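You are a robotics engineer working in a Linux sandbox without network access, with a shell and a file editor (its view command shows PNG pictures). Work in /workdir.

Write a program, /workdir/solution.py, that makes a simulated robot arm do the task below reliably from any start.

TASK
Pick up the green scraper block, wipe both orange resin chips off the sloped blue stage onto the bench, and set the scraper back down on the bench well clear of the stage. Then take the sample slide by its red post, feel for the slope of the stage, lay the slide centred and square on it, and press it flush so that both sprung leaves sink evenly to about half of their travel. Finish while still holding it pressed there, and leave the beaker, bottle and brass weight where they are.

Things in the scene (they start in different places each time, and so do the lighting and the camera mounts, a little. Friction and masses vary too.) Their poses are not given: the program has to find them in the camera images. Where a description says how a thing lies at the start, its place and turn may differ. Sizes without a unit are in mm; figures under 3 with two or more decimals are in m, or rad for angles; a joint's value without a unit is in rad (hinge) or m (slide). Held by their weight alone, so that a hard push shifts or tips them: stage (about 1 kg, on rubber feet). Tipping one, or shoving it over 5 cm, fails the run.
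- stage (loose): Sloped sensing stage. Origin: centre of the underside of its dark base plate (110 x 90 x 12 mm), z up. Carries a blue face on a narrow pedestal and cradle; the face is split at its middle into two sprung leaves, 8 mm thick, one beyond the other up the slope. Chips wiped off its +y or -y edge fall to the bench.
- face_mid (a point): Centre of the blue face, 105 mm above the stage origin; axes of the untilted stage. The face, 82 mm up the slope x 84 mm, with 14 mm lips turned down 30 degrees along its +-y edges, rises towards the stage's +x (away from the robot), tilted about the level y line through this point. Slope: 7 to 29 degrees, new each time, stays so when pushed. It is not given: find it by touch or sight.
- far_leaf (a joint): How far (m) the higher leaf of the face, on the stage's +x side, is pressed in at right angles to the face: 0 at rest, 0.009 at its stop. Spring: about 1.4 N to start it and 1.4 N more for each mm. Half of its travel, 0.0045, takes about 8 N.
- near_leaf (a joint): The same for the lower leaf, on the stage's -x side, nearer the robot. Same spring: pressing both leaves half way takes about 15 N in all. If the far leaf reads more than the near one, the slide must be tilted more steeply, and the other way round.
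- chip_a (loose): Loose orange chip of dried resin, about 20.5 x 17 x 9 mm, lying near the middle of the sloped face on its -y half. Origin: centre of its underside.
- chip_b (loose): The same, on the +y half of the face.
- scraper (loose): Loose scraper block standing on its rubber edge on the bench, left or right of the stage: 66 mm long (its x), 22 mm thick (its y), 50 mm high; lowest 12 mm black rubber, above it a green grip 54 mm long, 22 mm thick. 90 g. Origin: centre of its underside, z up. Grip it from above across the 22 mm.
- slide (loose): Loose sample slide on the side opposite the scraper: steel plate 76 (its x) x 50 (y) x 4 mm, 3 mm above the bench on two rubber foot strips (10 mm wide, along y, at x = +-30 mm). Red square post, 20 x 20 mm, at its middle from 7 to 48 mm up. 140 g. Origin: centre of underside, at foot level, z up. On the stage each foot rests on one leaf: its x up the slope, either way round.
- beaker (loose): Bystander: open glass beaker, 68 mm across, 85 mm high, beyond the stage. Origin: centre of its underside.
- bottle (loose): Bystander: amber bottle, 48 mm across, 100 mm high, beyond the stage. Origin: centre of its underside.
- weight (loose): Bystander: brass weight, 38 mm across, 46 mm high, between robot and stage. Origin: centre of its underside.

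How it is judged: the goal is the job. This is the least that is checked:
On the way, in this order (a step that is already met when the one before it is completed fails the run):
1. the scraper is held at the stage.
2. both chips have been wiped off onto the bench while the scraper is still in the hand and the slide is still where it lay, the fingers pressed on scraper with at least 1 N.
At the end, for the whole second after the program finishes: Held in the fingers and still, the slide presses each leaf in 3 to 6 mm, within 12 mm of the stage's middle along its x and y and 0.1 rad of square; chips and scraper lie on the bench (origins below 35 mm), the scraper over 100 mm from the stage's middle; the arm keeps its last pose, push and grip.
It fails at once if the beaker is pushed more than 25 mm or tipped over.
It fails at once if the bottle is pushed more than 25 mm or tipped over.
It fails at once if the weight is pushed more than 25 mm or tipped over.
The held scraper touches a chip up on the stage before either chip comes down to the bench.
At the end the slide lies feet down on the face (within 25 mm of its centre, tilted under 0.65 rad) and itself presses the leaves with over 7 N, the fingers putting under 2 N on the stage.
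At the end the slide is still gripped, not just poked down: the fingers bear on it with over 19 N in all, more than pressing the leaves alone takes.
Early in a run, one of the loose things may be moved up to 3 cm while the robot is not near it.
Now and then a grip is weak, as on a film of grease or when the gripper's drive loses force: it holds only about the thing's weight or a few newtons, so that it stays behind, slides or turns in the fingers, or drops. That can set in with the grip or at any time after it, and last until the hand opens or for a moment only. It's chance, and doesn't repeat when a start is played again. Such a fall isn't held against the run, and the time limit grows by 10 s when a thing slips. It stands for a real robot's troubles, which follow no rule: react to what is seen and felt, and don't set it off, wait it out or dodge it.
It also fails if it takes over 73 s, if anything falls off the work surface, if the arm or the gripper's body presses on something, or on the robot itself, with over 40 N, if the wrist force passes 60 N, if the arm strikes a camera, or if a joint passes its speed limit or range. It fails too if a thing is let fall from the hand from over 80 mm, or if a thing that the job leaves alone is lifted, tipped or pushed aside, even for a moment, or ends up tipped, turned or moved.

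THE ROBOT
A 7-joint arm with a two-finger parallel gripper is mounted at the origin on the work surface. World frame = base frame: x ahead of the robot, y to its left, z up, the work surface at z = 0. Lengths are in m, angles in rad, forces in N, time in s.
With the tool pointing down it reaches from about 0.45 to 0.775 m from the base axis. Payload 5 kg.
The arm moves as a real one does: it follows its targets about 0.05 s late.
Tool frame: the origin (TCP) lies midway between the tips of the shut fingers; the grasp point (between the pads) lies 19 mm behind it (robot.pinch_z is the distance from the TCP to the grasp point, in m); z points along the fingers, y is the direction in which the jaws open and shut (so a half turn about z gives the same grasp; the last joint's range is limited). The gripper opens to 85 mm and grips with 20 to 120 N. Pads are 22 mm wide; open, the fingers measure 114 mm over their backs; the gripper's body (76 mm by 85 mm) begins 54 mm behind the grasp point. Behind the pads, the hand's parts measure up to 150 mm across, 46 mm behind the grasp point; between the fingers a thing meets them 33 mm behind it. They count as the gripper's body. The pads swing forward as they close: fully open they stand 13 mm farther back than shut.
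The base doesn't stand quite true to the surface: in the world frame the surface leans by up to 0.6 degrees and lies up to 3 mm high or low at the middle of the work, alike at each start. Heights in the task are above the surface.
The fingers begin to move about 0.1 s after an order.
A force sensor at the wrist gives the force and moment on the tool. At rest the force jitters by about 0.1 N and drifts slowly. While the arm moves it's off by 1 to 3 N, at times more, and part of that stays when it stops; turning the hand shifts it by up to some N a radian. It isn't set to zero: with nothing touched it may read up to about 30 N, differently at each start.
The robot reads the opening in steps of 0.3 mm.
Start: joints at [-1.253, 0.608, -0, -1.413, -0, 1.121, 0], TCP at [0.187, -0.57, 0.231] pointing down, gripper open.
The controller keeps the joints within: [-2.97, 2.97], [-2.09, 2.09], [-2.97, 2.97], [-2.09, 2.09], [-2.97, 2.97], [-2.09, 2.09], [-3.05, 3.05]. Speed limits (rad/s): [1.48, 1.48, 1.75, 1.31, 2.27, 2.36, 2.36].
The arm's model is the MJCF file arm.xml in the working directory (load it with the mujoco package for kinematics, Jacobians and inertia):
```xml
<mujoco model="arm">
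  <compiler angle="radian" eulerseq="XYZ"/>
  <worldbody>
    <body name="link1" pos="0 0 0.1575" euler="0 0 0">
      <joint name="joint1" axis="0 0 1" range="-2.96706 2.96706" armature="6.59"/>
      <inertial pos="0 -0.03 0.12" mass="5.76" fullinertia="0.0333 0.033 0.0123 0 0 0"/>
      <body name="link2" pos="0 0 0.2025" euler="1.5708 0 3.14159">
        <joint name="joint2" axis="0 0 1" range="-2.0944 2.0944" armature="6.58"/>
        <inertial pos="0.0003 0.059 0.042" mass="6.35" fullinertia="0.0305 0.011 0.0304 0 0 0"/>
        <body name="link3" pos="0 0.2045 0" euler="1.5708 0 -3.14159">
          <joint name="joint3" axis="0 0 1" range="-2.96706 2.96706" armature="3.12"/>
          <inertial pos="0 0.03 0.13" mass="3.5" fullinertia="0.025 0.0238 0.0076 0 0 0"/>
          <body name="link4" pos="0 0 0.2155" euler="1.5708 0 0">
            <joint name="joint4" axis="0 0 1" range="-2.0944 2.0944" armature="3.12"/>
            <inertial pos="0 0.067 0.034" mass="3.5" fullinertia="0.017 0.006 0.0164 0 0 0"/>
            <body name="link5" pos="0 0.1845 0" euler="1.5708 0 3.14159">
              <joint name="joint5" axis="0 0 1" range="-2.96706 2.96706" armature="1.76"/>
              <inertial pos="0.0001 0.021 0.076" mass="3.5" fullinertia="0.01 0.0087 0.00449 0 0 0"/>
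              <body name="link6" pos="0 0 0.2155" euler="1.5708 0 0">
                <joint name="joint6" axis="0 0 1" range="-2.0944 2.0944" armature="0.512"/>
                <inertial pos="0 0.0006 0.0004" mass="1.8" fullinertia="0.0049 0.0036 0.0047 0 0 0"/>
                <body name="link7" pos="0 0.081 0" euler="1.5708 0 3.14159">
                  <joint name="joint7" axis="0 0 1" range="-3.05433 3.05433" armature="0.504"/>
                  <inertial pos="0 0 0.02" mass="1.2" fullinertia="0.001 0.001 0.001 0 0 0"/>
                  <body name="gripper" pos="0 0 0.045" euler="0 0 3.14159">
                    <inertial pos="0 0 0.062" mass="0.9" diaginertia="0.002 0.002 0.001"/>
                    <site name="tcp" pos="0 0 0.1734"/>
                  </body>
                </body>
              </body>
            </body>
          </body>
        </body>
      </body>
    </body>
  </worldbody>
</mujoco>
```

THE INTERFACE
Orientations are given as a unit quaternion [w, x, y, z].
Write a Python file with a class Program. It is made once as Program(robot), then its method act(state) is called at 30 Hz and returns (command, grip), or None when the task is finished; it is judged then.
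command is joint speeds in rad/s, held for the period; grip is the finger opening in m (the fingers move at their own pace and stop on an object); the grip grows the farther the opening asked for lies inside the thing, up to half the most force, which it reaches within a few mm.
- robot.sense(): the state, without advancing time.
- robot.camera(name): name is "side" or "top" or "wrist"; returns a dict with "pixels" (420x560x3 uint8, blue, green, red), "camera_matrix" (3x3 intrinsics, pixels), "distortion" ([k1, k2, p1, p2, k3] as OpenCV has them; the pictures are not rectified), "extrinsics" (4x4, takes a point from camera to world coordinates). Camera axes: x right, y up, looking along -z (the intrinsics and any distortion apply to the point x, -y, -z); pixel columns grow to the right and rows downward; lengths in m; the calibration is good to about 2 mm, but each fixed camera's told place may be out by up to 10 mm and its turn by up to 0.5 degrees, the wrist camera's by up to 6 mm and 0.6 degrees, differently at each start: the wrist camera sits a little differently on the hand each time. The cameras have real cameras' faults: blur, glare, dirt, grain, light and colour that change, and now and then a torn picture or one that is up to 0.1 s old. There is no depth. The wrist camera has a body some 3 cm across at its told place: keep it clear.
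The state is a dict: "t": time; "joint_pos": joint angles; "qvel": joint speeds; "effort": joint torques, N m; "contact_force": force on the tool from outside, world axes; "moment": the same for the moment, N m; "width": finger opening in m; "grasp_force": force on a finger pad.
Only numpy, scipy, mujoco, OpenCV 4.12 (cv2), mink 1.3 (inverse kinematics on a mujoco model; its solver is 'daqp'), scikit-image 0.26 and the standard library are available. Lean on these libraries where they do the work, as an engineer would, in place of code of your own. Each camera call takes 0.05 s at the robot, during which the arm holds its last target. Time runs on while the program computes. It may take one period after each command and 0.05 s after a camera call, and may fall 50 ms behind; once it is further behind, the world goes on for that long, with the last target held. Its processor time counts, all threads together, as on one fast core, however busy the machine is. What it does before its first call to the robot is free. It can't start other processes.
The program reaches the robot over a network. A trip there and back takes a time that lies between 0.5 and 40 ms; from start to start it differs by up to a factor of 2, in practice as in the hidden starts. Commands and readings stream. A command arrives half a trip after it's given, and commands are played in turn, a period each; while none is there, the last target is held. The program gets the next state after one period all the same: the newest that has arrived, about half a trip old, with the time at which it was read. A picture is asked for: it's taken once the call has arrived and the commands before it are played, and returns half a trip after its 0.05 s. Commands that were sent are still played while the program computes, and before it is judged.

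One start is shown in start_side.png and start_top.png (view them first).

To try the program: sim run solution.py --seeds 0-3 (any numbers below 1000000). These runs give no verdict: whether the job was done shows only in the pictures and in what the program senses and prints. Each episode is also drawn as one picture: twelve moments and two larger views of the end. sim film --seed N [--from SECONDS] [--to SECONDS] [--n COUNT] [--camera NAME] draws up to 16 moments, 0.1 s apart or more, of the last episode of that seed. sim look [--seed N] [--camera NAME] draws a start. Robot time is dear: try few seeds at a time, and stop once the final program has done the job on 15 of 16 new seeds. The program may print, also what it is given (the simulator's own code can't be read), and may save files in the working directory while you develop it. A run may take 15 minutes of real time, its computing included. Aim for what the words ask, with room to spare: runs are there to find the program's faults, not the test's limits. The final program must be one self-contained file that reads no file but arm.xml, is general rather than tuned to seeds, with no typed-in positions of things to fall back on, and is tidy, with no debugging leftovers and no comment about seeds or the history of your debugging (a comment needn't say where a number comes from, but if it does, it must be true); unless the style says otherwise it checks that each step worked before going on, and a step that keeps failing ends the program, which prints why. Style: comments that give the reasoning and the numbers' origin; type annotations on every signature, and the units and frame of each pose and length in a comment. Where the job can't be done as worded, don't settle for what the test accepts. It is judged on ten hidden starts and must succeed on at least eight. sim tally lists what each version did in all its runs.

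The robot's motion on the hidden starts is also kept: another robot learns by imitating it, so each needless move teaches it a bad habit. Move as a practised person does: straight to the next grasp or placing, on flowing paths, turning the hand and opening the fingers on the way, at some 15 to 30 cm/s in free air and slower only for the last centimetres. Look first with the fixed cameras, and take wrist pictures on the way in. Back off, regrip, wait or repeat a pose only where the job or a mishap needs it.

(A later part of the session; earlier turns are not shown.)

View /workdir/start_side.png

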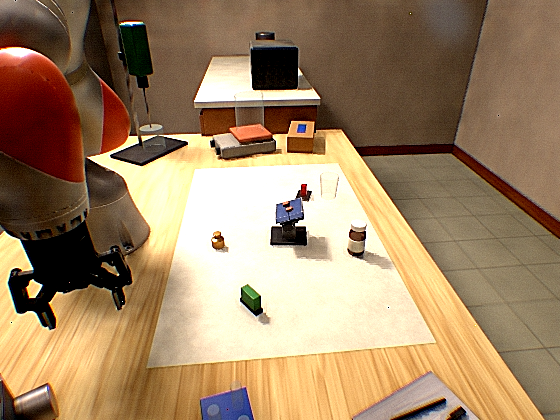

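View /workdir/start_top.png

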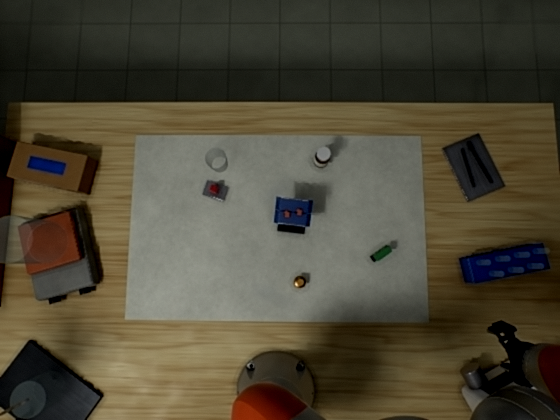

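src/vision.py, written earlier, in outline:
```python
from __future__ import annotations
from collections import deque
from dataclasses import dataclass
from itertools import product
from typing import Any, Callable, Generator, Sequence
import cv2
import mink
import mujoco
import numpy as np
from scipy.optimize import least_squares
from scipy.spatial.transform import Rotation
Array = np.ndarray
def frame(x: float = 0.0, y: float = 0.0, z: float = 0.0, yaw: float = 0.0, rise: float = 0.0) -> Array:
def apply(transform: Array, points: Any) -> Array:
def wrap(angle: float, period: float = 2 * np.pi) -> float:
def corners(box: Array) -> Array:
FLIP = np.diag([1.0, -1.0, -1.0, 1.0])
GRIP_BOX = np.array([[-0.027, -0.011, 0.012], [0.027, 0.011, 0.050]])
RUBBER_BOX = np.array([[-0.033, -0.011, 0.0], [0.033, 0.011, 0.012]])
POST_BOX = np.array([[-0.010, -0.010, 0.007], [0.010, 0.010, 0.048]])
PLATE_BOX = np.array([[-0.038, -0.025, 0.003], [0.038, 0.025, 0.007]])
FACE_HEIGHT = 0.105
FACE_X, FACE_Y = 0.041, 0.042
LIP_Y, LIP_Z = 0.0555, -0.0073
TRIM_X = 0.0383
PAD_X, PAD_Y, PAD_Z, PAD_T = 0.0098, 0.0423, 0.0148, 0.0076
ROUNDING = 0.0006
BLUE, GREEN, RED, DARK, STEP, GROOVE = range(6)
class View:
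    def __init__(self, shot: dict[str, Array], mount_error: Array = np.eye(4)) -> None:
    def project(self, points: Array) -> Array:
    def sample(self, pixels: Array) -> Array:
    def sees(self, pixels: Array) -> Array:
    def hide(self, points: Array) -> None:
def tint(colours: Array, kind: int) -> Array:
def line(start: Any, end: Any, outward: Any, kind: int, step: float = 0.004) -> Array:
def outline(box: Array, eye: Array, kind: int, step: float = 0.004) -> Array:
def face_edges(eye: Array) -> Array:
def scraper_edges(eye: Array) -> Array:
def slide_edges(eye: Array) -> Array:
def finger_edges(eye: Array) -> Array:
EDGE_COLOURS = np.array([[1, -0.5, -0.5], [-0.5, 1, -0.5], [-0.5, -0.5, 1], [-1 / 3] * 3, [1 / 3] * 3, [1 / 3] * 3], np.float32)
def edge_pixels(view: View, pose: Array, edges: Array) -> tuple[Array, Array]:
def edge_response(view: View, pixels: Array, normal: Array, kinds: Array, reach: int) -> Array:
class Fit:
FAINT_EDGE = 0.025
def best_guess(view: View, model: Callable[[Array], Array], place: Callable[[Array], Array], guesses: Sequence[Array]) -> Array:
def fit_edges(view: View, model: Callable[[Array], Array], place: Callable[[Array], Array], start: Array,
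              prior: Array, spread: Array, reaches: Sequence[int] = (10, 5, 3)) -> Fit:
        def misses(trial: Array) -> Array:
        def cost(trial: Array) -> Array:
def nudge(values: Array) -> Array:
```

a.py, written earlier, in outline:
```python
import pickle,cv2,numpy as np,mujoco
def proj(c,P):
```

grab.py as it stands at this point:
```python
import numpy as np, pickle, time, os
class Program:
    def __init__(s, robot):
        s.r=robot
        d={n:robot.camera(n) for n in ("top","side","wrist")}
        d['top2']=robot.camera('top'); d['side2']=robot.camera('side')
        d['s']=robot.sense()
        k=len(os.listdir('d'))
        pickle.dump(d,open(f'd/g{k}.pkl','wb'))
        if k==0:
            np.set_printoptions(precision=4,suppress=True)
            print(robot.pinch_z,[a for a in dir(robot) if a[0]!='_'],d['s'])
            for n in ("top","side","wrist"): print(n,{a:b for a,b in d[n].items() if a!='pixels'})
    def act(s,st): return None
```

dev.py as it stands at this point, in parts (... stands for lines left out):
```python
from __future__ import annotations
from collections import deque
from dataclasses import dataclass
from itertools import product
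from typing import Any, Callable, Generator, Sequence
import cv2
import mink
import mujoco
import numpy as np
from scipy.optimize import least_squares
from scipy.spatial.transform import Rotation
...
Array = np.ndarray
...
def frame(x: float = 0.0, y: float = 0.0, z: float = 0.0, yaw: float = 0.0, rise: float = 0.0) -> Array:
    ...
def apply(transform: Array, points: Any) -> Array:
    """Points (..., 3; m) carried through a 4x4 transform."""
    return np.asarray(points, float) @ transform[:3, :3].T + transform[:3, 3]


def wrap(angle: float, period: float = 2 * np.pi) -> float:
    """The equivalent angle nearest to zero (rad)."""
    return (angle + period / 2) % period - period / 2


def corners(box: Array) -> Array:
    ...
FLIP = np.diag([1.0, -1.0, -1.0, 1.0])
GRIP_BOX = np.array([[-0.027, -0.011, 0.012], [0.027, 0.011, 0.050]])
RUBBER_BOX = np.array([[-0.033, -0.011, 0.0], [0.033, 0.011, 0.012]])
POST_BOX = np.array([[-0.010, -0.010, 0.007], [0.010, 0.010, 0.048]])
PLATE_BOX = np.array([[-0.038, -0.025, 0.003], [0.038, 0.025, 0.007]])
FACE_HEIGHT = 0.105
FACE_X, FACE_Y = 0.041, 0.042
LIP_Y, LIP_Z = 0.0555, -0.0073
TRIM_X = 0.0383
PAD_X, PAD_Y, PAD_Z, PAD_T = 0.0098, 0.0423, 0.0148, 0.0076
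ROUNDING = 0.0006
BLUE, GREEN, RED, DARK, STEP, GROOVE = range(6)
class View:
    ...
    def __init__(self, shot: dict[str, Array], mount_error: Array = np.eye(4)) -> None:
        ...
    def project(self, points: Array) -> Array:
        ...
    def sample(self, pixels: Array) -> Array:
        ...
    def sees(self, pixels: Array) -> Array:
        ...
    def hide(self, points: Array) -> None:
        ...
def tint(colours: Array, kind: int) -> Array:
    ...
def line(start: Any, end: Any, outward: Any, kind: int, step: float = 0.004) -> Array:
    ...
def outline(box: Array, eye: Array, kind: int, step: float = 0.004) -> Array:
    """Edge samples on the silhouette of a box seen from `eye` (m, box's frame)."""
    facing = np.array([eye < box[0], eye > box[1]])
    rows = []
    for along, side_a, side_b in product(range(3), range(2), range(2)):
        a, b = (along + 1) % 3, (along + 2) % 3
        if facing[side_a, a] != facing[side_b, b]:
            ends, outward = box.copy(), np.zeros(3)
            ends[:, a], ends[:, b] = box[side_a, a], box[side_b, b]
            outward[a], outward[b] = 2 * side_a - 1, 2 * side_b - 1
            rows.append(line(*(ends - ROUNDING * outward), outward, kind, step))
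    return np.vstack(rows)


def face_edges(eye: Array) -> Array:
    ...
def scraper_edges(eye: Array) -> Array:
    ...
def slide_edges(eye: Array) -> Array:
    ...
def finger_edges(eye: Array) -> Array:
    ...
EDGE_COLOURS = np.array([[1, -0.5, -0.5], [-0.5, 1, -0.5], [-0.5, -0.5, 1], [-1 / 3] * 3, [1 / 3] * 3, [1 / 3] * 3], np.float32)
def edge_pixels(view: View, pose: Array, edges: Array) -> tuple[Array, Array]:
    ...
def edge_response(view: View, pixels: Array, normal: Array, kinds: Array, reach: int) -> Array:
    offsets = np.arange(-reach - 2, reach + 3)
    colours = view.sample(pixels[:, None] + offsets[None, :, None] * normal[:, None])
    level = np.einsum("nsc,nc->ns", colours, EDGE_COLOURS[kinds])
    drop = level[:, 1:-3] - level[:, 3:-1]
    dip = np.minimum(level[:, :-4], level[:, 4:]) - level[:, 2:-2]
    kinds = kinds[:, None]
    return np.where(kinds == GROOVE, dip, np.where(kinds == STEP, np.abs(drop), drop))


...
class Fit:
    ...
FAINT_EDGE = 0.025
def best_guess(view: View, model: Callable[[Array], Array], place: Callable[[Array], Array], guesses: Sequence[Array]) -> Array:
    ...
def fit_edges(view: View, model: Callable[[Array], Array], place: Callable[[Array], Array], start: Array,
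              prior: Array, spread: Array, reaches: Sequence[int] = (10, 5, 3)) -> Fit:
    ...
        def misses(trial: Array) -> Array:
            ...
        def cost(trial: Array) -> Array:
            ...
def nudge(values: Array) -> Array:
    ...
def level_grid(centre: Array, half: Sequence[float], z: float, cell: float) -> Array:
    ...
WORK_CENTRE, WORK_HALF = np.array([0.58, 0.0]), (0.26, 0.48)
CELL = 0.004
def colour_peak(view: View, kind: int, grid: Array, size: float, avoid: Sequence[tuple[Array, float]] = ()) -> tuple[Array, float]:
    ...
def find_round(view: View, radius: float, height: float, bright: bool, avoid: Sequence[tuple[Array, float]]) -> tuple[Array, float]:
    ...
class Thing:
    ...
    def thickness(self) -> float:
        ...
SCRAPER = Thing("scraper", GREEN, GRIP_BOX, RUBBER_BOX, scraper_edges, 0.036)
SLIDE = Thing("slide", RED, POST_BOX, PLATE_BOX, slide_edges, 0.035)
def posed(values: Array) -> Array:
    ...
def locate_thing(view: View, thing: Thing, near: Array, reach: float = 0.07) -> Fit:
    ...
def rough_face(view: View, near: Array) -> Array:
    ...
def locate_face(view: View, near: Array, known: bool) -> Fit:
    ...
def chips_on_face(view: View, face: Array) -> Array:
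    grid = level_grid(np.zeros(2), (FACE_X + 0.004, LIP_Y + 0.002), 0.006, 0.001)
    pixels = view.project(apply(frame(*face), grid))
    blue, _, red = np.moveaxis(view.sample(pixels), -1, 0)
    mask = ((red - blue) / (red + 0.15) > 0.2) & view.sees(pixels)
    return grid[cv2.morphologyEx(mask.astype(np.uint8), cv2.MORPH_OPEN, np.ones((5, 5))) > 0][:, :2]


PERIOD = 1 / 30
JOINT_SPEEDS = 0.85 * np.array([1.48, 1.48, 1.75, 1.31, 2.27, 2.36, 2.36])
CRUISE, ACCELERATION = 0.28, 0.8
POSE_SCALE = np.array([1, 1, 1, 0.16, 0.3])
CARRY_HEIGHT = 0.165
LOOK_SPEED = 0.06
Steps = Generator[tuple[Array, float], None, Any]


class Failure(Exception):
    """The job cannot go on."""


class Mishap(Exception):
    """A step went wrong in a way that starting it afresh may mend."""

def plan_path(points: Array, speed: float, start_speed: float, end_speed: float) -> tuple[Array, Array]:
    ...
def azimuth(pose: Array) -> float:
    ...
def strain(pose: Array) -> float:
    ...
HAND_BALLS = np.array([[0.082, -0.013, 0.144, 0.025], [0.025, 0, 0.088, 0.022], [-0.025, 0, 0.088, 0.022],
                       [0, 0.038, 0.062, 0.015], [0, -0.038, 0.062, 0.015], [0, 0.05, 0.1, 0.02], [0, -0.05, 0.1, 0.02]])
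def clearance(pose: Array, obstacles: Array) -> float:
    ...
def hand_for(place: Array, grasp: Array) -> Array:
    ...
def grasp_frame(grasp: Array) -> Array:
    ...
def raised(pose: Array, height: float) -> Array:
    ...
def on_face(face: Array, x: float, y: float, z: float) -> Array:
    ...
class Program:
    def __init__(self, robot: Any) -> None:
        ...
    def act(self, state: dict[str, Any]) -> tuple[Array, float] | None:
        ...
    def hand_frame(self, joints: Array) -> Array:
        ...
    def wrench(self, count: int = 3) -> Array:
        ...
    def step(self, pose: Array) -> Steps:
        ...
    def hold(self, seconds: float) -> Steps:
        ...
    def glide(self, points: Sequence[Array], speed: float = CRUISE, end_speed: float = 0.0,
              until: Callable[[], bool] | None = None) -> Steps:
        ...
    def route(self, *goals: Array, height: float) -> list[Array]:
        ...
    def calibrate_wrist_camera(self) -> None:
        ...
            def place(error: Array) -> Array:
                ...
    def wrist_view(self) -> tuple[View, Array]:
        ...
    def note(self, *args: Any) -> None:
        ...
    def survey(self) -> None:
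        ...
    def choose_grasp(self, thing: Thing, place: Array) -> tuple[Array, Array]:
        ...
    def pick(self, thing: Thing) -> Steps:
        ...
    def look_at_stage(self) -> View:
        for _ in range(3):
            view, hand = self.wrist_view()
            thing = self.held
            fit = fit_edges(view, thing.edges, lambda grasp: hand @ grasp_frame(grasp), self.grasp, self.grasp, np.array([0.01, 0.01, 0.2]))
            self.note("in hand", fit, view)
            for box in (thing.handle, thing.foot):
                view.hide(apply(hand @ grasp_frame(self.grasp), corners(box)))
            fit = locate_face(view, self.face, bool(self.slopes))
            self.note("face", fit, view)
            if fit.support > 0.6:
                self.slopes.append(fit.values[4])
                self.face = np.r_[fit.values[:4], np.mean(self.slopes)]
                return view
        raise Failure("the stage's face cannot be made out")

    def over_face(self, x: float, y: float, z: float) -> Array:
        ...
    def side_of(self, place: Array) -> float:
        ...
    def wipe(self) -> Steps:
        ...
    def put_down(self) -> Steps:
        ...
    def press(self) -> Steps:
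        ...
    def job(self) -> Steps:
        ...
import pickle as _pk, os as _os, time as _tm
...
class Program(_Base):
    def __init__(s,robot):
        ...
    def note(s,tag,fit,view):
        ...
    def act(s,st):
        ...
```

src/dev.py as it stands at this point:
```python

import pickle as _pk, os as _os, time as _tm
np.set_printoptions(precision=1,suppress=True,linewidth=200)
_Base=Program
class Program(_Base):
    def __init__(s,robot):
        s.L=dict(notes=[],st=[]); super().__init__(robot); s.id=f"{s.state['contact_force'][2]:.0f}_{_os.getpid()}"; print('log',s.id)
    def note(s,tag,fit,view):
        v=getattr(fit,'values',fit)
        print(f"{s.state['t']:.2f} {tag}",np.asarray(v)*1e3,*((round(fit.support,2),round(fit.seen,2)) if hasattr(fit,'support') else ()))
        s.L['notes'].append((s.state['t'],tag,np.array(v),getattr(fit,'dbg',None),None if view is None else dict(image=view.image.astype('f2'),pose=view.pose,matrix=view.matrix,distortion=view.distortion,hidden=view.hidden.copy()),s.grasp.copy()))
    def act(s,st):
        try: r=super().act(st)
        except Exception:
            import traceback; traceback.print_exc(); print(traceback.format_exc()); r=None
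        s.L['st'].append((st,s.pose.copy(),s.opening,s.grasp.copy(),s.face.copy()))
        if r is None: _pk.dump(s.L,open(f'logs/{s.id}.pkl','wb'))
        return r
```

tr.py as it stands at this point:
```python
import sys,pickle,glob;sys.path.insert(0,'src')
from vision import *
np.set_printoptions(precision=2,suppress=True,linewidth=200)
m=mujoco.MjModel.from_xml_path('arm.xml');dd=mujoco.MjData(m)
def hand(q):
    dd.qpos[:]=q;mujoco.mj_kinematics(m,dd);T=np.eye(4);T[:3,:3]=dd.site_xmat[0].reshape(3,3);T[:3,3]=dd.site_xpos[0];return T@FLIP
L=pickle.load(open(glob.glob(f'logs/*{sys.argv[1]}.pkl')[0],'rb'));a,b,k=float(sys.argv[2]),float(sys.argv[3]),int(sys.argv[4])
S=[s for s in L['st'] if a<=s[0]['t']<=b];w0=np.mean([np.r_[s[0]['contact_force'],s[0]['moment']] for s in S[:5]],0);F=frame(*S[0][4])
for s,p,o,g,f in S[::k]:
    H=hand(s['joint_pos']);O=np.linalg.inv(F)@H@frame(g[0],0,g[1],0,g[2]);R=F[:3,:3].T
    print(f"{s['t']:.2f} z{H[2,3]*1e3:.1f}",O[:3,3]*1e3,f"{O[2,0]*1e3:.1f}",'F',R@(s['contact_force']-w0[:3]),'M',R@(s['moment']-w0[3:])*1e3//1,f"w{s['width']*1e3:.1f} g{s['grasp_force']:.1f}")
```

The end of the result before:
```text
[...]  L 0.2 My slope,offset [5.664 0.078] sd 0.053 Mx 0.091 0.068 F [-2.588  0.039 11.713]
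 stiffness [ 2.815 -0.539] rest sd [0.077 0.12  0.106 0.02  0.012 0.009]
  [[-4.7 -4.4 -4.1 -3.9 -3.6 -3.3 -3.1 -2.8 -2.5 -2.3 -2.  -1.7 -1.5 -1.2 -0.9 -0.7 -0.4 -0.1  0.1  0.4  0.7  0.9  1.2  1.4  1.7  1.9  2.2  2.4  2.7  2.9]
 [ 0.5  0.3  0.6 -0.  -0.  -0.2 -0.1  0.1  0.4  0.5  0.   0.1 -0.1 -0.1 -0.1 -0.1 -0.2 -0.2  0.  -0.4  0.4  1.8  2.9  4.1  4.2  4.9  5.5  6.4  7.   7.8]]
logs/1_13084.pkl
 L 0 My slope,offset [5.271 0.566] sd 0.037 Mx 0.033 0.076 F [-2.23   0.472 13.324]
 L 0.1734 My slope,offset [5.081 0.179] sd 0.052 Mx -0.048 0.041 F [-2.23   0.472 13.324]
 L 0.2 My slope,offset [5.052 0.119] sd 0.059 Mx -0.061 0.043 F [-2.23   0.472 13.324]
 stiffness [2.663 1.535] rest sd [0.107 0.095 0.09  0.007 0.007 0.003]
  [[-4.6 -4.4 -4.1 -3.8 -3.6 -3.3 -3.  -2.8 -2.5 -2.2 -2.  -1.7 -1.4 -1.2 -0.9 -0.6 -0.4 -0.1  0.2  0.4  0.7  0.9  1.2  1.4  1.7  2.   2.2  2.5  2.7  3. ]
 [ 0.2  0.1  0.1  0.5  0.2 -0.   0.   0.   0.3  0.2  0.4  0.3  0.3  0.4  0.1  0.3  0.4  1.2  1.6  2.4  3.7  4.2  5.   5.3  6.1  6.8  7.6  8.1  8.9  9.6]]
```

```bash
cd /workdir; cat > src/x.py <<'E'
class Program(Program):
    def job(s):
        s.opening=0
        p=np.array([.42,-.4,.02,-.76,0]);yield from s.glide(s.route(p,height=.1));yield from s.hold(.5)
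        yield from s.glide([raised(p,.006)],speed=.01);yield from s.hold(.3);w0=s.wrench(8)
        yield from s.glide([raised(p,-.005)],speed=.003,until=lambda:s.wrench(1)[2]-w0[2]>10)
        p=s.pose.copy();print('z',p[2]*1e3);W=[]
        for d in ([1,0],[-1,0],[0,0],[0,1],[0,-1]):
            yield from s.glide([p+np.r_[np.array(d)*.0015,0,0,0]],speed=.004);yield from s.hold(.3);w=s.wrench(6)-w0;print(w[:3],w[3:]*1e3);W.append(w)
        W=np.array(W);print('L',np.polyfit(W[:,0],W[:,4],1)*1e3,np.polyfit(W[:,1],W[:,3],1)*1e3)
E
cat src/vision.py src/task.py src/dev.py src/x.py > x.py; mkdir -p old; cp logs/* old/; sim run x.py --seeds 1
cat > leaf.py <<'E'
import sys,pickle,glob;sys.path.insert(0,'src')
from vision import *
np.set_printoptions(precision=2,suppress=True,linewidth=200)
def mk(d):
    v=View.__new__(View);v.__dict__.update(d);v.image=v.image.astype('f');return v
def leaves(view,face):
    v=mk(view);out=[];rows=[]
    for e in(1,-1):
        r=[]
        for s in(-1,1):
            r+=[line([e*.002,s*LIP_Y,LIP_Z],[e*.039,s*LIP_Y,LIP_Z],[0,s,-.5],BLUE,.001)]
        rows.append(np.vstack(r))
    ed=np.vstack(rows);far=ed[:,0]>0;x=np.array([-.0045,-.0045,0,0])
    def P(x): q=ed[:,:3].copy();q[:,2]+=np.where(far,x[0],x[1]);return apply(frame(*face)@frame(0,x[2],0,x[3]),q)
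    for reach in(6,3,3):
        e2=ed.copy();e2[:,:3]=P(x);Rm=frame(*face)[:3,:3];e2[:,3:6]=ed[:,3:6]@Rm.T;e2[:,6:9]=ed[:,6:9]@Rm.T
        u,n=edge_pixels(v,np.eye(4),e2);R=edge_response(v,u,n,ed[:,9].astype(int),reach+1);k=R[:,1:-1].argmax(1);a,b,c=np.take_along_axis(R,k[:,None]+np.arange(3),1).T
        f=u+(k-reach+np.clip(.5*(c-a)/np.maximum(2*b-a-c,1e-6),-1,1))[:,None]*n;w=(b>.03)*v.sees(u)
        x=least_squares(lambda x:w*np.sum((v.project(P(x))-f)*n,1),x,loss='cauchy',f_scale=.5,x_scale=.01).x
    return -x[:2]*1e3
if __name__=='__main__':
  for fn in sys.argv[1:]:
    L=pickle.load(open(fn,'rb'))
    E=[n for n in L['notes'] if n[1]=='end']
    if E: print(fn,'far,near mm',leaves(E[-1][4],[n for n in L['notes'] if n[1]=='press'][-1][2]))
E
python leaf.py old/*
```

```text
seed 1: ran (11.67 s)
  peaks (forces smoothed over 0.04 s; joint_speed as a share of its limit): {'wrist_N': 28.96, 'joint_speed': 0.31}
  printed:
    log -5_17287
    z 1.1789473684210454
    [-17.1   3.1  22.9] [ 728.4 3655.6  -22.5]
    [4.1 0.1 6.5] [ 106.4 -925.2   -9.7]
    [-9.4  1.8 17.4] [ 475.6 2093.7   -0.8]
    [-2.  -4.7  7.5] [-969.7  393.7   -6.6]
    [-2.1 16.1 21.2] [3649.   471.4   -0.4]
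    L [-217.6  -15.8] [222.5  68.4]
seed 1 drawn, picture: /workdir/pics/film_25_1.png
1 run
old/-17_13087.pkl far,near mm [7.49 7.57]
old/-19_13083.pkl far,near mm [3.76 4.16]
old/-5_13086.pkl far,near mm [3.86 3.95]
old/1_13084.pkl far,near mm [3.99 4.6 ]
```

```bash
cd /workdir; cat > t3.py <<'E'
import sys,pickle,glob;sys.path.insert(0,'src')
exec(open('src/vision.py').read()+open('src/task.py').read())
np.set_printoptions(precision=1,suppress=True,linewidth=200)
m=mujoco.MjModel.from_xml_path('arm.xml');dd=mujoco.MjData(m)
def hand(q):
    dd.qpos[:]=q;mujoco.mj_kinematics(m,dd);T=np.eye(4);T[:3,:3]=dd.site_xmat[0].reshape(3,3);T[:3,3]=dd.site_xpos[0];return T@FLIP
def mk(d):
    v=View.__new__(View);v.__dict__.update(d);v.image=v.image.astype('f');return v
def behind(points,eye,box):
    t=(box[:,None]-points)/(eye-points+1e-12)
    return np.maximum(t.min(0).max(1),0)<t.max(0).min(1)
def model(th,crease,kind):
    def f(eye):
        a=outline(th.handle,eye,th.colour,.002);b=outline(th.foot,eye,kind,.003)
        b=b[~behind(b[:,:3],eye,th.handle+[[-.001],[.001]])]
        r=[a,b];x,y,z=th.handle[1]
        if crease: r.append(line([x-.0006,-y,z-.0006],[x-.0006,y,z-.0006],[1,0,0],STEP,.001))
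        return np.vstack(r)
    return f
E0=pickle.load(open('d/g0.pkl','rb'));C=np.linalg.inv(hand(E0['s']['joint_pos']))@E0['wrist']['extrinsics']
for fn in sorted(glob.glob('old/*_13*.pkl')):
    L=pickle.load(open(fn,'rb'));M=nudge([n for n in L['notes'] if n[1]=='mount'][0][2]);print(fn)
    hid={}
    for t,tag,val,dbg,view,g in L['notes']:
        if tag not in('in hand','end'):continue
        v=mk(view);H=v.pose@np.linalg.inv(C@M@FLIP);th=SCRAPER if t<12 else SLIDE;o=[]
        for cr in(0,1):
            f=fit_edges(v,model(th,cr,DARK if th is SCRAPER else STEP),lambda a:H@grasp_frame(a),g,g,np.array([.01,.01,.2]));o.append(f'{(f.values-g)*1e3} {f.support:.2f}')
        print('  ',th.name,*o,sep='   ')
S=[pickle.load(open(f'd/g{k}.pkl','rb')) for k in range(12)]
for d in S:
    v=View(d['top']);st,a=colour_peak(v,BLUE,level_grid(WORK_CENTRE,WORK_HALF,.105,CELL),.03);o=[]
    for th in (SCRAPER,SLIDE):
        sl,c=colour_peak(v,th.colour,level_grid(WORK_CENTRE,WORK_HALF,.035,CELL),.008,[(st,.1)])
        mod=model(th,0,DARK if th is SCRAPER else STEP);best=[]
        for reach in (0,1,2):
          sc=[]
          G=[np.r_[sl[:2]+[dx,dy],0,y] for y in np.radians(np.arange(0,180,10)) for dx in(-.004,0,.004) for dy in(-.004,0,.004)]
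          for g in G:
            pose=frame(*g);e=mod(apply(np.linalg.inv(pose),v.pose[:3,3]));p,n=edge_pixels(v,pose,e);sc.append(np.mean(np.clip(edge_response(v,p,n,e[:,9].astype(int),reach).max(1),0,.12)))
          sc=np.array(sc);best+=[round(np.degrees(G[sc.argmax()][3])),int(sc[4::9].argmax()*10)]
        o.append(best)
    print(o)
E
python t3.py
```

```text
old/-17_13087.pkl
     scraper   [ 0.7  0.3 32.1] 1.00   [ -1.6  -1.6 -25.1] 0.85
     scraper   [ 0.6  0.2 28.8] 1.00   [ -0.8  -0.8 -17.5] 0.99
     slide   [  0.9  -1.4 -41.5] 0.79   [-0.1 -4.4 -3.4] 0.62
     slide   [  0.4  -2.1 -40.3] 0.97   [  0.4  -2.1 -41.6] 0.90
old/-19_13083.pkl
     scraper   [ 0.4  1.  -4.3] 0.98   [  0.1   0.9 -14.9] 0.97
     scraper   [0.3 0.7 3.7] 0.92   [ -0.2   0.5 -16.1] 0.92
     slide   [  0.9   2.8 -45.8] 0.88   [  0.8   2.4 -35.5] 0.89
     slide   [  0.7   2.6 -44. ] 0.90   [  0.6   2.3 -36.8] 0.91
old/-5_13086.pkl
     scraper   [ 0.5 -0.  17.4] 0.82   [ -0.2  -0.4 -13.5] 0.80
     scraper   [ 0.4  0.1 12.2] 0.93   [ 0.1 -0.  -0.2] 0.86
     slide   [  1.1   2.5 -35.2] 0.84   [  1.2   2.7 -38.6] 0.84
     slide   [  0.9   2.1 -33.6] 0.84   [  0.7   1.1 -15.5] 0.82
old/1_13084.pkl
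     scraper   [ 1.3  1.5 36.8] 0.98   [ 1.   1.3 29.8] 0.99
     scraper   [ 0.9  1.5 26.3] 1.00   [ 0.9  1.5 25.8] 1.00
     slide   [  0.7   2.2 -44.6] 0.98   [  0.6   1.7 -34.2] 0.91
     slide   [-1.  -2.5 14.1] 0.77   [-1.3 -4.1 47.6] 0.79
[[130, 110, 130, 120, 130, 130], [0, 0, 0, 0, 0, 0]]
[[30, 30, 30, 20, 20, 20], [170, 170, 170, 170, 170, 170]]
[[140, 130, 140, 140, 140, 140], [120, 120, 120, 130, 120, 120]]
[[130, 130, 130, 130, 130, 130], [120, 140, 120, 120, 120, 120]]
[[90, 90, 90, 90, 80, 90], [140, 140, 140, 140, 140, 140]]
[[130, 130, 130, 120, 130, 120], [60, 30, 50, 60, 50, 50]]
[[120, 120, 140, 130, 140, 140], [20, 10, 20, 10, 10, 30]]
[[20, 20, 20, 20, 20, 20], [20, 20, 10, 10, 10, 10]]
[[160, 160, 160, 160, 170, 160], [130, 130, 120, 120, 120, 120]]
[[160, 160, 150, 150, 150, 150], [100, 110, 110, 110, 110, 100]]
[[60, 60, 60, 60, 50, 50], [60, 60, 50, 50, 50, 50]]
[[120, 120, 130, 120, 130, 130], [120, 150, 130, 140, 130, 130]]
```

```bash
cd /workdir; cat > solution.py <<'E'
"""Wipe two chips off a sloped stage with a scraper, then press a sample slide flush onto it.

The top camera gives rough places. Wrist pictures taken on the way in give exact ones, by fitting
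the things' known edges to the picture. The press is finished by touch: the wrist force sets the
depth and the wrist moment levels the slide.

Units are m, rad, N and s unless a comment says otherwise. Conventions:
- A *pose* or *place* is [x, y, z, yaw, rise] in the world frame, see frame(). No roll is needed:
  the jaws always stay level, like the line that the stage's face is tilted about.
- The *hand frame* is the tool frame turned over: origin at the TCP, z up the fingers, y along the
  jaws' travel, x towards the wrist camera. With rise 0 the hand points straight down.
- The *face frame* has its origin at the middle of the face, x up the slope, z out of the face.
- A *grasp* is [x, z, rise] of the held thing's origin in the hand frame. The pads fix the rest.
- A *box* is [lowest corner, highest corner].
"""

from collections import deque
from dataclasses import dataclass, replace
from itertools import product
from typing import Any, Callable, Generator, Optional, Sequence

import cv2
import mink
import mujoco
import numpy as np
from scipy.optimize import least_squares
from scipy.spatial.transform import Rotation

cv2.setNumThreads(1)  # the time of all threads is charged, so more of them gain nothing

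Array = np.ndarray
Steps = Generator[tuple[Array, float], None, Any]  # yields (joint speeds, opening) once a period
Discs = Sequence[tuple[Array, float]]  # (centre, radius) pairs, m, world frame


class Mishap(Exception):
    """A step went wrong; starting it afresh may mend that."""


class Failure(Exception):
    """The job cannot go on."""


# ------------------------------------------------------------------------------------------------
# Geometry
# ------------------------------------------------------------------------------------------------

FLIP = np.diag([1.0, -1.0, -1.0, 1.0])  # half turn about x: tool <-> hand, told camera <-> OpenCV's


def frame(x: float, y: float, z: float, yaw: float = 0.0, rise: float = 0.0) -> Array:
    """4x4 frame at x, y, z (m), turned by `yaw` about z, its x axis then raised by `rise` (rad)."""
    cy, sy, cr, sr = np.cos(yaw), np.sin(yaw), np.cos(rise), np.sin(rise)
    return np.array([[cy * cr, -sy, -cy * sr, x], [sy * cr, cy, -sy * sr, y], [sr, 0, cr, z], [0, 0, 0, 1]])


def pose_frame(pose: Array) -> Array:
    """4x4 frame of a pose, in the world frame."""
    return frame(*pose)


def grasp_frame(grasp: Array) -> Array:
    """4x4 frame of the held thing, in the hand frame."""
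    return frame(grasp[0], 0, grasp[1], 0, grasp[2])


def small_motion(values: Array) -> Array:
    """4x4 transform of a shift (m) and a rotation vector (rad), six values in all."""
    transform = frame(*values[:3])
    transform[:3, :3] = Rotation.from_rotvec(values[3:]).as_matrix()
    return transform


def apply(transform: Array, points: Any) -> Array:
    """Points (..., 3; m) carried through a 4x4 transform."""
    return np.asarray(points, float) @ transform[:3, :3].T + transform[:3, 3]


def wrap(angle: float, period: float = 2 * np.pi) -> float:
    """The equivalent angle nearest to zero (rad)."""
    return (angle + period / 2) % period - period / 2


def azimuth(pose: Array) -> float:
    """Direction (rad) in which a pose lies from the arm's base."""
    return float(np.arctan2(pose[1], pose[0]))


def twist(pose: Array) -> float:
    """Yaw (rad) of a pose counted from its azimuth: about what the last joint has to turn."""
    return wrap(pose[3] - azimuth(pose))


def apart(a: Array, b: Array) -> float:
    """Level distance (m) between two points or poses in the world frame."""
    return float(np.linalg.norm(a[:2] - b[:2]))


def at_height(pose: Array, z: float) -> Array:
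    """The same pose or point at world height z (m)."""
    return np.r_[pose[:2], z, pose[3:]]


def on_face(face: Array, x: float, y: float, z: float) -> Array:
    """World place, square to the face, of the point x, y, z (m, face frame)."""
    return np.r_[apply(pose_frame(face), [x, y, z]), face[3:]]


def hand_for(place: Array, grasp: Array) -> Array:
    """World pose of the hand that holds a thing with `grasp` at the world `place`."""
    hand = pose_frame(place) @ np.linalg.inv(grasp_frame(grasp))
    return np.r_[hand[:3, 3], place[3], place[4] - grasp[2]]


def corners(box: Array) -> Array:
    """The eight corners (m, box's frame) of a box."""
    return np.array(list(product(*box.T)))


def level_grid(centre: Array, half: Sequence[float], z: float, cell: float) -> Array:
    """Points (rows along x, columns along y, 3) of a rectangle at height z; m, frame of `centre`."""
    xs, ys = (np.arange(-h, h + cell / 2, cell) for h in half)
    return np.stack(np.broadcast_arrays(centre[0] + xs[:, None], centre[1] + ys, z), -1)


# ------------------------------------------------------------------------------------------------
# What the things look like
# ------------------------------------------------------------------------------------------------

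# Kinds of edge: a colour that ends, dark against light, any step in brightness, a thin dark line.
BLUE, GREEN, RED, DARK, STEP, GROOVE = range(6)
EDGE_COLOURS = np.array([[1, -0.5, -0.5], [-0.5, 1, -0.5], [-0.5, -0.5, 1],
                         [-1 / 3] * 3, [1 / 3] * 3, [1 / 3] * 3], np.float32)  # weights of B, G, R

# The stage, from the task: height of the face above the bench, half sizes in the face frame (m).
FACE_HEIGHT, FACE_X, FACE_Y = 0.105, 0.041, 0.042
SLOPE_MIDDLE, SLOPE_MOST = np.radians(18), np.radians(29)
STAGE_RADIUS, STAGE_TOP = 0.07, 0.125  # m; upright cylinder round the stage at its steepest
# Where edges show in wrist pictures (m), from a joint fit to many such pictures.
LIP_Y, LIP_Z = 0.0555, -0.0073  # outer edge of a lip, face frame
TRIM_X = 0.0383  # where the blue meets the grey trim at either end, face frame
PAD_X, PAD_INNER, PAD_OUTER, PAD_TIP = 0.0098, 0.0423, 0.0499, 0.0148  # fully open pads, hand frame
ROUNDING = 0.0006  # boxes have rounded edges, which show this far inside the sharp ones


def line(start: Any, end: Any, outward: Any, kind: int, step: float = 0.004) -> Array:
    """Samples `step` (m) apart on an edge. A row is: point (m), direction, outward direction, kind."""
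    start, end = np.asarray(start, float), np.asarray(end, float)
    length = np.linalg.norm(end - start)
    count = max(2, round(length / step))
    share = np.arange(1, count + 1)[:, None] / (count + 1)
    rest = np.r_[(end - start) / length, outward, kind]
    return np.hstack([start + share * (end - start), np.tile(rest, (count, 1))])


def outline(box: Array, eye: Array, kind: int, step: float) -> Array:
    """Edge samples on the silhouette of a box seen from `eye` (m, box's frame)."""
    facing = np.array([eye < box[0], eye > box[1]])
    rows = []
    for along, side_a, side_b in product(range(3), range(2), range(2)):
        a, b = (along + 1) % 3, (along + 2) % 3
        if facing[side_a, a] != facing[side_b, b]:
            ends, outward = box.copy(), np.zeros(3)
            ends[:, a], ends[:, b] = box[side_a, a], box[side_b, b]
            outward[a], outward[b] = 2 * side_a - 1, 2 * side_b - 1
            rows.append(line(*(ends - ROUNDING * outward), outward, kind, step))
    return np.vstack(rows)


def face_edges() -> Array:
    """Edge samples (face frame) of the blue face: its rim and the split between the leaves."""
    rows = [line([0, -FACE_Y, 0], [0, FACE_Y, 0], [1, 0, 0], GROOVE)]
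    for s in (-1, 1):
        rows += [line([-FACE_X, s * LIP_Y, LIP_Z], [FACE_X, s * LIP_Y, LIP_Z], [0, s, -0.5], BLUE, 0.003),
                 line([s * TRIM_X, -FACE_Y, 0], [s * TRIM_X, FACE_Y, 0], [s, 0, 0], BLUE)]
        rows += [line([x, s * FACE_Y, 0], [x, s * LIP_Y, LIP_Z], [np.sign(x) or 1, 0, 0], BLUE if x else GROOVE)
                 for x in (-FACE_X, 0, FACE_X)]
    return np.vstack(rows)


def finger_edges() -> Array:
    """Edge samples (hand frame) where the fully open pads stand dark against the bench."""
    rows = []
    for s in (-1, 1):
        inner, outer = s * PAD_INNER, s * PAD_OUTER
        rows += [line([PAD_X, inner, PAD_TIP], [PAD_X, outer, PAD_TIP], [0, 0, -1], DARK, 0.001),
                 line([PAD_X, inner, PAD_TIP], [-PAD_X, inner, PAD_TIP], [0, -s, -1], DARK, 0.002),
                 line([-PAD_X, inner, PAD_TIP], [-PAD_X, inner, PAD_TIP + 0.030], [-1, -s, 0], DARK, 0.003),
                 line([PAD_X, outer, PAD_TIP], [PAD_X, outer, PAD_TIP + 0.012], [1, s, 0], DARK, 0.002)]
    return np.vstack(rows)


FACE_EDGES, FINGER_EDGES = face_edges(), finger_edges()


@dataclass(frozen=True, eq=False)
class Thing:
    """A coloured handle on a wider foot, gripped across its y. Boxes in m, in its own frame."""

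    name: str
    colour: int
    handle: Array
    foot: Array
    foot_edge: int
    lying_height: float  # m; of its origin above the bench, when it has fallen on its long side
    lying_rise: float  # rad; how far it has then turned over
    toppled: bool = False

    @property
    def thickness(self) -> float:
        """Size (m) between the jaws."""
        return 2 * self.handle[1, 1]

    def crosswise(self) -> "Thing":
        """The same thing with x and y swapped, so that falling on its long side is a rise."""
        swap = [1, 0, 2]
        return replace(self, handle=self.handle[:, swap], foot=self.foot[:, swap], toppled=not self.toppled)

    def edges(self, eye: Array) -> Array:
        """Edge samples seen from `eye` (m, own frame), less those that the handle hides."""
        foot = outline(self.foot, eye, self.foot_edge, 0.004)
        cuts = (self.handle[:, None] + [[[-0.001]], [[0.001]]] - foot[:, :3]) / (eye - foot[:, :3] + 1e-12)
        hidden = np.maximum(cuts.min(0).max(1), 0) < cuts.max(0).min(1)
        return np.vstack([outline(self.handle, eye, self.colour, 0.002), foot[~hidden]])


# Sizes from the task. A fallen slide rests on its plate's edge and the top edge of its post.
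SCRAPER = Thing("scraper", GREEN, np.array([[-0.027, -0.011, 0.012], [0.027, 0.011, 0.050]]),
                np.array([[-0.033, -0.011, 0.0], [0.033, 0.011, 0.012]]), DARK, 0.011, np.radians(90))
SLIDE = Thing("slide", RED, np.array([[-0.010, -0.010, 0.007], [0.010, 0.010, 0.048]]),
              np.array([[-0.038, -0.025, 0.003], [0.038, 0.025, 0.007]]), STEP, 0.026, np.radians(110))


# ------------------------------------------------------------------------------------------------
# Vision
# ------------------------------------------------------------------------------------------------

# The part of the bench that is searched (m, world frame): the grey mat before the arm, which
# leaves out the coloured clutter around it.
WORK_CENTRE, WORK_HALF = np.array([0.58, 0.0]), (0.26, 0.48)
COARSE_CELL, FINE_CELL = 0.004, 0.002  # m; a little over a pixel of the top and the wrist camera
FAINT_EDGE = 0.025  # least contrast taken for an edge, as a share of the mat's brightness
FAINT_TINT = 0.06  # least blurred tint taken for a coloured thing
GOOD_FIT = 0.6  # least support of a fit that is believed; right ones mostly have over 0.8


class View:
    """One picture, scaled so that the mat is 1 in each colour, and the camera that took it."""

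    def __init__(self, shot: dict[str, Array], mount_error: Array = np.eye(4)) -> None:
        self.pose = shot["extrinsics"] @ mount_error @ FLIP  # camera to world, looking along +z
        self.matrix, self.distortion = shot["camera_matrix"], shot["distortion"]
        self.image = cv2.GaussianBlur(shot["pixels"].astype(np.float32), (0, 0), 0.8)
        self.hidden = np.zeros(self.image.shape[:2], np.uint8)
        mat = self.project(level_grid(WORK_CENTRE, WORK_HALF, 0.0, 0.02))
        seen = self.sees(mat)
        colours = self.sample(mat)[seen] if seen.sum() > 30 else self.image[::8, ::8].reshape(-1, 3)
        self.image /= np.percentile(colours, 60, axis=0).astype(np.float32) + 1

    def project(self, points: Array) -> Array:
        """Pixels (..., 2) of points (..., 3; m, world frame).

        OpenCV's lens model, written out because cv2.projectPoints also computes a large Jacobian.
        """
        local = (points - self.pose[:3, 3]) @ self.pose[:3, :3]
        depth = np.maximum(local[..., 2], 0.01)
        x, y = local[..., 0] / depth, local[..., 1] / depth
        k1, k2, p1, p2, k3 = self.distortion
        r2 = np.minimum(x * x + y * y, 1.5)  # the polynomial folds back far outside the picture
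        radial = 1 + r2 * (k1 + r2 * (k2 + r2 * k3))
        u = x * radial + 2 * p1 * x * y + p2 * (r2 + 2 * x * x)
        v = y * radial + 2 * p2 * x * y + p1 * (r2 + 2 * y * y)
        return np.stack([u, v], -1) * self.matrix[[0, 1], [0, 1]] + self.matrix[:2, 2]

    def sample(self, pixels: Array) -> Array:
        """Colours (rows, columns, 3) at pixels (rows, columns, 2)."""
        return cv2.remap(self.image, pixels.astype(np.float32), None, cv2.INTER_LINEAR,
                         borderMode=cv2.BORDER_REPLICATE)

    def sees(self, pixels: Array) -> Array:
        """Which pixels (..., 2) lie in the picture and are not hidden."""
        rows, columns = self.hidden.shape
        u, v = np.moveaxis(np.rint(pixels).astype(int), -1, 0)
        inside = (u > 3) & (u < columns - 4) & (v > 3) & (v < rows - 4)
        return inside & (self.hidden[v.clip(0, rows - 1), u.clip(0, columns - 1)] == 0)

    def hide(self, points: Array) -> None:
        """Ignore from now on what lies behind the hull of these points (m, world frame)."""
        hull = cv2.convexHull(np.rint(self.project(points)).astype(np.int32))
        cv2.fillConvexPoly(self.hidden, hull, 1)
        cv2.polylines(self.hidden, [hull], True, 1, 7)

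    def tint(self, grid: Array, colour: int) -> Array:
        """How blue, green or red a grid of points (m, world frame) looks: 0 for grey, up to 1."""
        pixels = self.project(grid)
        blue, green, red = np.moveaxis(self.sample(pixels), -1, 0)
        lead = {BLUE: blue - np.maximum(green, red), GREEN: green - np.maximum(blue, red),
                RED: red - green - np.maximum(green - blue, 0)}[colour]  # the last term drops orange
        return np.maximum(lead, 0) / (np.maximum(np.maximum(blue, green), red) + 0.15) * self.sees(pixels)


def outside(grid: Array, discs: Discs) -> Array:
    """Which points of a grid (m, world frame) lie outside all the discs."""
    free = np.ones(grid.shape[:2], bool)
    for centre, radius in discs:
        free &= np.linalg.norm(grid[..., :2] - centre[:2], axis=-1) > radius
    return free


def colour_peak(view: View, colour: int, grid: Array, size: float, avoid: Discs = ()) -> tuple[Array, float]:
    """The grid point (m, world frame) with the most tint after a blur of `size` (m), and that tint."""
    cell = grid[1, 0, 0] - grid[0, 0, 0]
    score = (view.tint(grid, colour) * outside(grid, avoid)).astype(np.float32)
    score = cv2.GaussianBlur(score, (0, 0), size / cell, borderType=cv2.BORDER_CONSTANT)
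    best = np.unravel_index(score.argmax(), score.shape)
    return grid[best], float(score[best])


def find_bystanders(view: View, avoid: Discs) -> Array:
    """Likely places of the beaker and the bottle in a top view: rows of x, y, radius, height (m, world).

    Both show as rings: the bottle's cap and the beaker's bottom as light discs, the beaker's wall
    as a dark one. Each find gets the beaker's width and the bottle's height. A false find is cheap,
    as the finds only bias which way the hand leans.
    """
    grid = level_grid(WORK_CENTRE, (0.30, WORK_HALF[1]), 0.085, COARSE_CELL)
    slope = np.stack(np.gradient(np.log(view.sample(view.project(grid)).mean(-1) + 0.05)))
    slope /= np.linalg.norm(slope, axis=0) + 0.015  # so that faint glass counts like a strong edge
    offset = np.mgrid[-12:13, -12:13] * COARSE_CELL
    distance = np.linalg.norm(offset, axis=0) + 1e-9
    finds: list[tuple[Array, float]] = []
    for radius, sign in ((0.020, -1), (0.020, -1), (0.034, 1)):
        ring = np.exp(-0.5 * ((distance - radius) / 0.003) ** 2)
        kernels = sign * offset / distance * ring / ring.sum()
        score = sum(cv2.filter2D(part, -1, kernel) for part, kernel in zip(slope, kernels))
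        score *= outside(grid, [*avoid, *finds])
        finds.append((grid[np.unravel_index(score.argmax(), score.shape)], 0.10))
    return np.array([[*centre[:2], 0.034, 0.100] for centre, _ in finds])


@dataclass
class Model:
    """Edges to be fitted to a picture."""

    edges: Callable[[Array], Array]  # samples, given the camera's place (m, model's frame)
    place: Callable[[Array], Array] = pose_frame  # 4x4 model to world, given the fitted values

    def probe(self, view: View, values: Array, reach: int) -> tuple[Array, Array, Array, Array]:
        """Visible samples, their pixels and outward normals, and the contrast -reach..reach pixels off."""
        pose = self.place(values)
        edges = self.edges(apply(np.linalg.inv(pose), view.pose[:3, 3]))
        points = edges[:, :3] + 1e-3 * np.stack([0 * edges[:, :3], edges[:, 3:6], edges[:, 6:9]])
        here, ahead, out = view.project(apply(pose, points))
        normal = (ahead - here)[:, ::-1] * [1, -1]
        normal *= np.sign(np.sum(normal * (out - here), 1, keepdims=True))
        normal /= np.linalg.norm(normal, axis=1, keepdims=True) + 1e-9
        colours = view.sample(here[:, None] + np.arange(-reach - 2, reach + 3)[:, None] * normal[:, None])
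        kinds = edges[:, 9:].astype(int)
        level = np.einsum("nsc,nc->ns", colours, EDGE_COLOURS[kinds[:, 0]])
        drop = level[:, 1:-3] - level[:, 3:-1]
        dip = np.minimum(level[:, :-4], level[:, 4:]) - level[:, 2:-2]
        contrast = np.where(kinds == GROOVE, dip, np.where(kinds == STEP, np.abs(drop), drop))
        seen = view.sees(here)
        return edges[seen], here[seen], normal[seen], contrast[seen]

    def best_guess(self, view: View, guesses: Sequence[Array]) -> Array:
        """The guess whose edges lie on the most contrast, capped so that no strong edge rules."""
        def score(guess: Array) -> float:
            contrast = self.probe(view, guess, 2)[3]
            return np.clip(contrast.max(1), 0, 0.12).sum() / (len(contrast) + 10)

        return max(guesses, key=score)

    def fit(self, view: View, start: Array, prior: Array, spread: Sequence[float],
            reaches: Sequence[int] = (8, 4, 3)) -> tuple[Array, float]:
        """Fitted values, and their support: the share of visible samples that lie on an edge.

        Each round finds the edges within its reach (pixels) and solves for them robustly. A value
        that is `spread` away from its `prior` costs as much as a sample that is one pixel off.
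        """
        values, support = np.array(start, float), 0.0
        for reach in reaches:
            edges, pixels, normal, contrast = self.probe(view, values, reach + 1)
            if len(edges) < 15:
                return values, 0.0
            offsets = np.arange(-reach, reach + 1)
            peak = np.argmax(contrast[:, 1:-1] * (1 - 0.4 * (offsets / reach) ** 2), 1)  # nearer wins ties
            before, top, after = np.take_along_axis(contrast, peak[:, None] + np.arange(3), 1).T
            fraction = np.clip(0.5 * (after - before) / np.maximum(2 * top - before - after, 1e-6), -1, 1)
            found = pixels + (offsets[peak] + fraction)[:, None] * normal
            # A plain step is easily a shadow's, so it counts half.
            weight = np.clip(top / FAINT_EDGE - 0.7, 0, 1) * np.where(edges[:, 9] == STEP, 0.5, 1.0)

            def misses(trial: Array) -> Array:
                return np.sum((view.project(apply(self.place(trial), edges[:, :3])) - found) * normal, 1)

            def residuals(trial: Array) -> Array:
                # Cauchy loss on the samples alone: scipy's own would weaken the prior as well.
                miss, knee = misses(trial), reach / 4
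                robust = np.sign(miss) * knee * np.sqrt(np.log1p((miss / knee) ** 2))
                return np.r_[weight * robust, (trial - prior) / spread]

            values = least_squares(residuals, values, x_scale=spread, ftol=1e-3, max_nfev=12).x
            support = float(np.mean((np.abs(misses(values)) < 1.5) & (top > FAINT_EDGE)))
        return values, support


def guess_place(view: View, thing: Thing, middle: Array, z: float, rise: float) -> Array:
    """World place at height z with this rise whose handle's middle is over `middle` (m, world)."""
    places = np.array([[*middle[:2], z, yaw, rise] for yaw in np.arange(0, 2 * np.pi if rise else np.pi, 0.13)])
    places[:, :2] += np.sin(rise) * thing.handle[:, 2].mean() * np.c_[np.cos(places[:, 3]), np.sin(places[:, 3])]
    return Model(thing.edges).best_guess(view, places)


def locate_thing(view: View, thing: Thing, near: Array, reach: float) -> tuple[Array, float]:
    """World place and support of a thing that rests as at the place `near`, within `reach` (m) of it."""
    grid = level_grid(near, (reach, reach), apply(pose_frame(near), thing.handle.mean(0))[2], FINE_CELL)
    spot, strength = colour_peak(view, thing.colour, grid, 0.012)
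    if strength < FAINT_TINT / 2:
        return near, 0.0
    tint = view.tint(grid, thing.colour) * ~outside(grid, [(spot, 0.045)])
    start = guess_place(view, thing, grid[tint >= 0.4 * tint.max()].mean(0), near[2], near[4])
    # On the bench, height and rise are known better than one picture tells; on the face they are not.
    loose = near[2] > FACE_HEIGHT / 2
    return Model(thing.edges).fit(view, start, start, [0.05, 0.05, 0.003 if loose else 0.0003, 1, 0.05 if loose else 0.001])


def rough_face(view: View, near: Array) -> Array:
    """World place of the face from the blue patch about the point `near`, with a middling slope."""
    grid = level_grid(near, (0.11, 0.11), FACE_HEIGHT, FINE_CELL)
    tint = view.tint(grid, BLUE)
    mask = cv2.morphologyEx(np.uint8(tint >= 0.3 * np.percentile(tint, 98)), cv2.MORPH_OPEN, np.ones((2, 2)))
    (x, y), _, angle = cv2.minAreaRect(grid[mask > 0][:, :2].astype(np.float32))
    return np.array([x, y, FACE_HEIGHT, wrap(np.radians(angle), np.pi / 2), SLOPE_MIDDLE])


def locate_face(view: View, near: Array) -> tuple[Array, float]:
    """World place (rise = slope) and support of the face, which is expected at the place `near`."""
    model, spread = Model(lambda eye: FACE_EDGES), [0.05, 0.05, 0.003, 1, 0.5]
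    face, support = model.fit(view, near, near, spread)
    if support > 0.8:
        return face, support
    # Glare or the held thing can blank a lip, which puts the blue patch up to a lip's width off.
    rough = rough_face(view, near)
    shifts = product((-0.005, 0, 0.005), np.linspace(-0.012, 0.012, 5), [0], [0], (-0.1, 0.1))
    start = model.best_guess(view, [rough + shift for shift in shifts])
    return max((face, support), model.fit(view, start, rough, spread, (10, 6, 4, 3)), key=lambda fit: fit[1])


def chips_on_face(view: View, face: Array) -> Array:
    """Points x, y (m, face frame) of the face and its lips that something orange covers."""
    grid = level_grid(np.zeros(2), (FACE_X - 0.002, LIP_Y - 0.002), 0.0, 0.001)
    grid[..., 2] = np.interp(np.abs(grid[..., 1]), [FACE_Y, LIP_Y], [0, LIP_Z])
    pixels = view.project(apply(pose_frame(face), grid))
    blue, _, red = np.moveaxis(view.sample(pixels), -1, 0)
    orange = np.uint8(((red - blue) / (red + 0.15) > 0.2) & view.sees(pixels))
    return grid[cv2.morphologyEx(orange, cv2.MORPH_OPEN, np.ones((5, 5))) > 0][:, :2]


# ------------------------------------------------------------------------------------------------
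# Planning
# ------------------------------------------------------------------------------------------------

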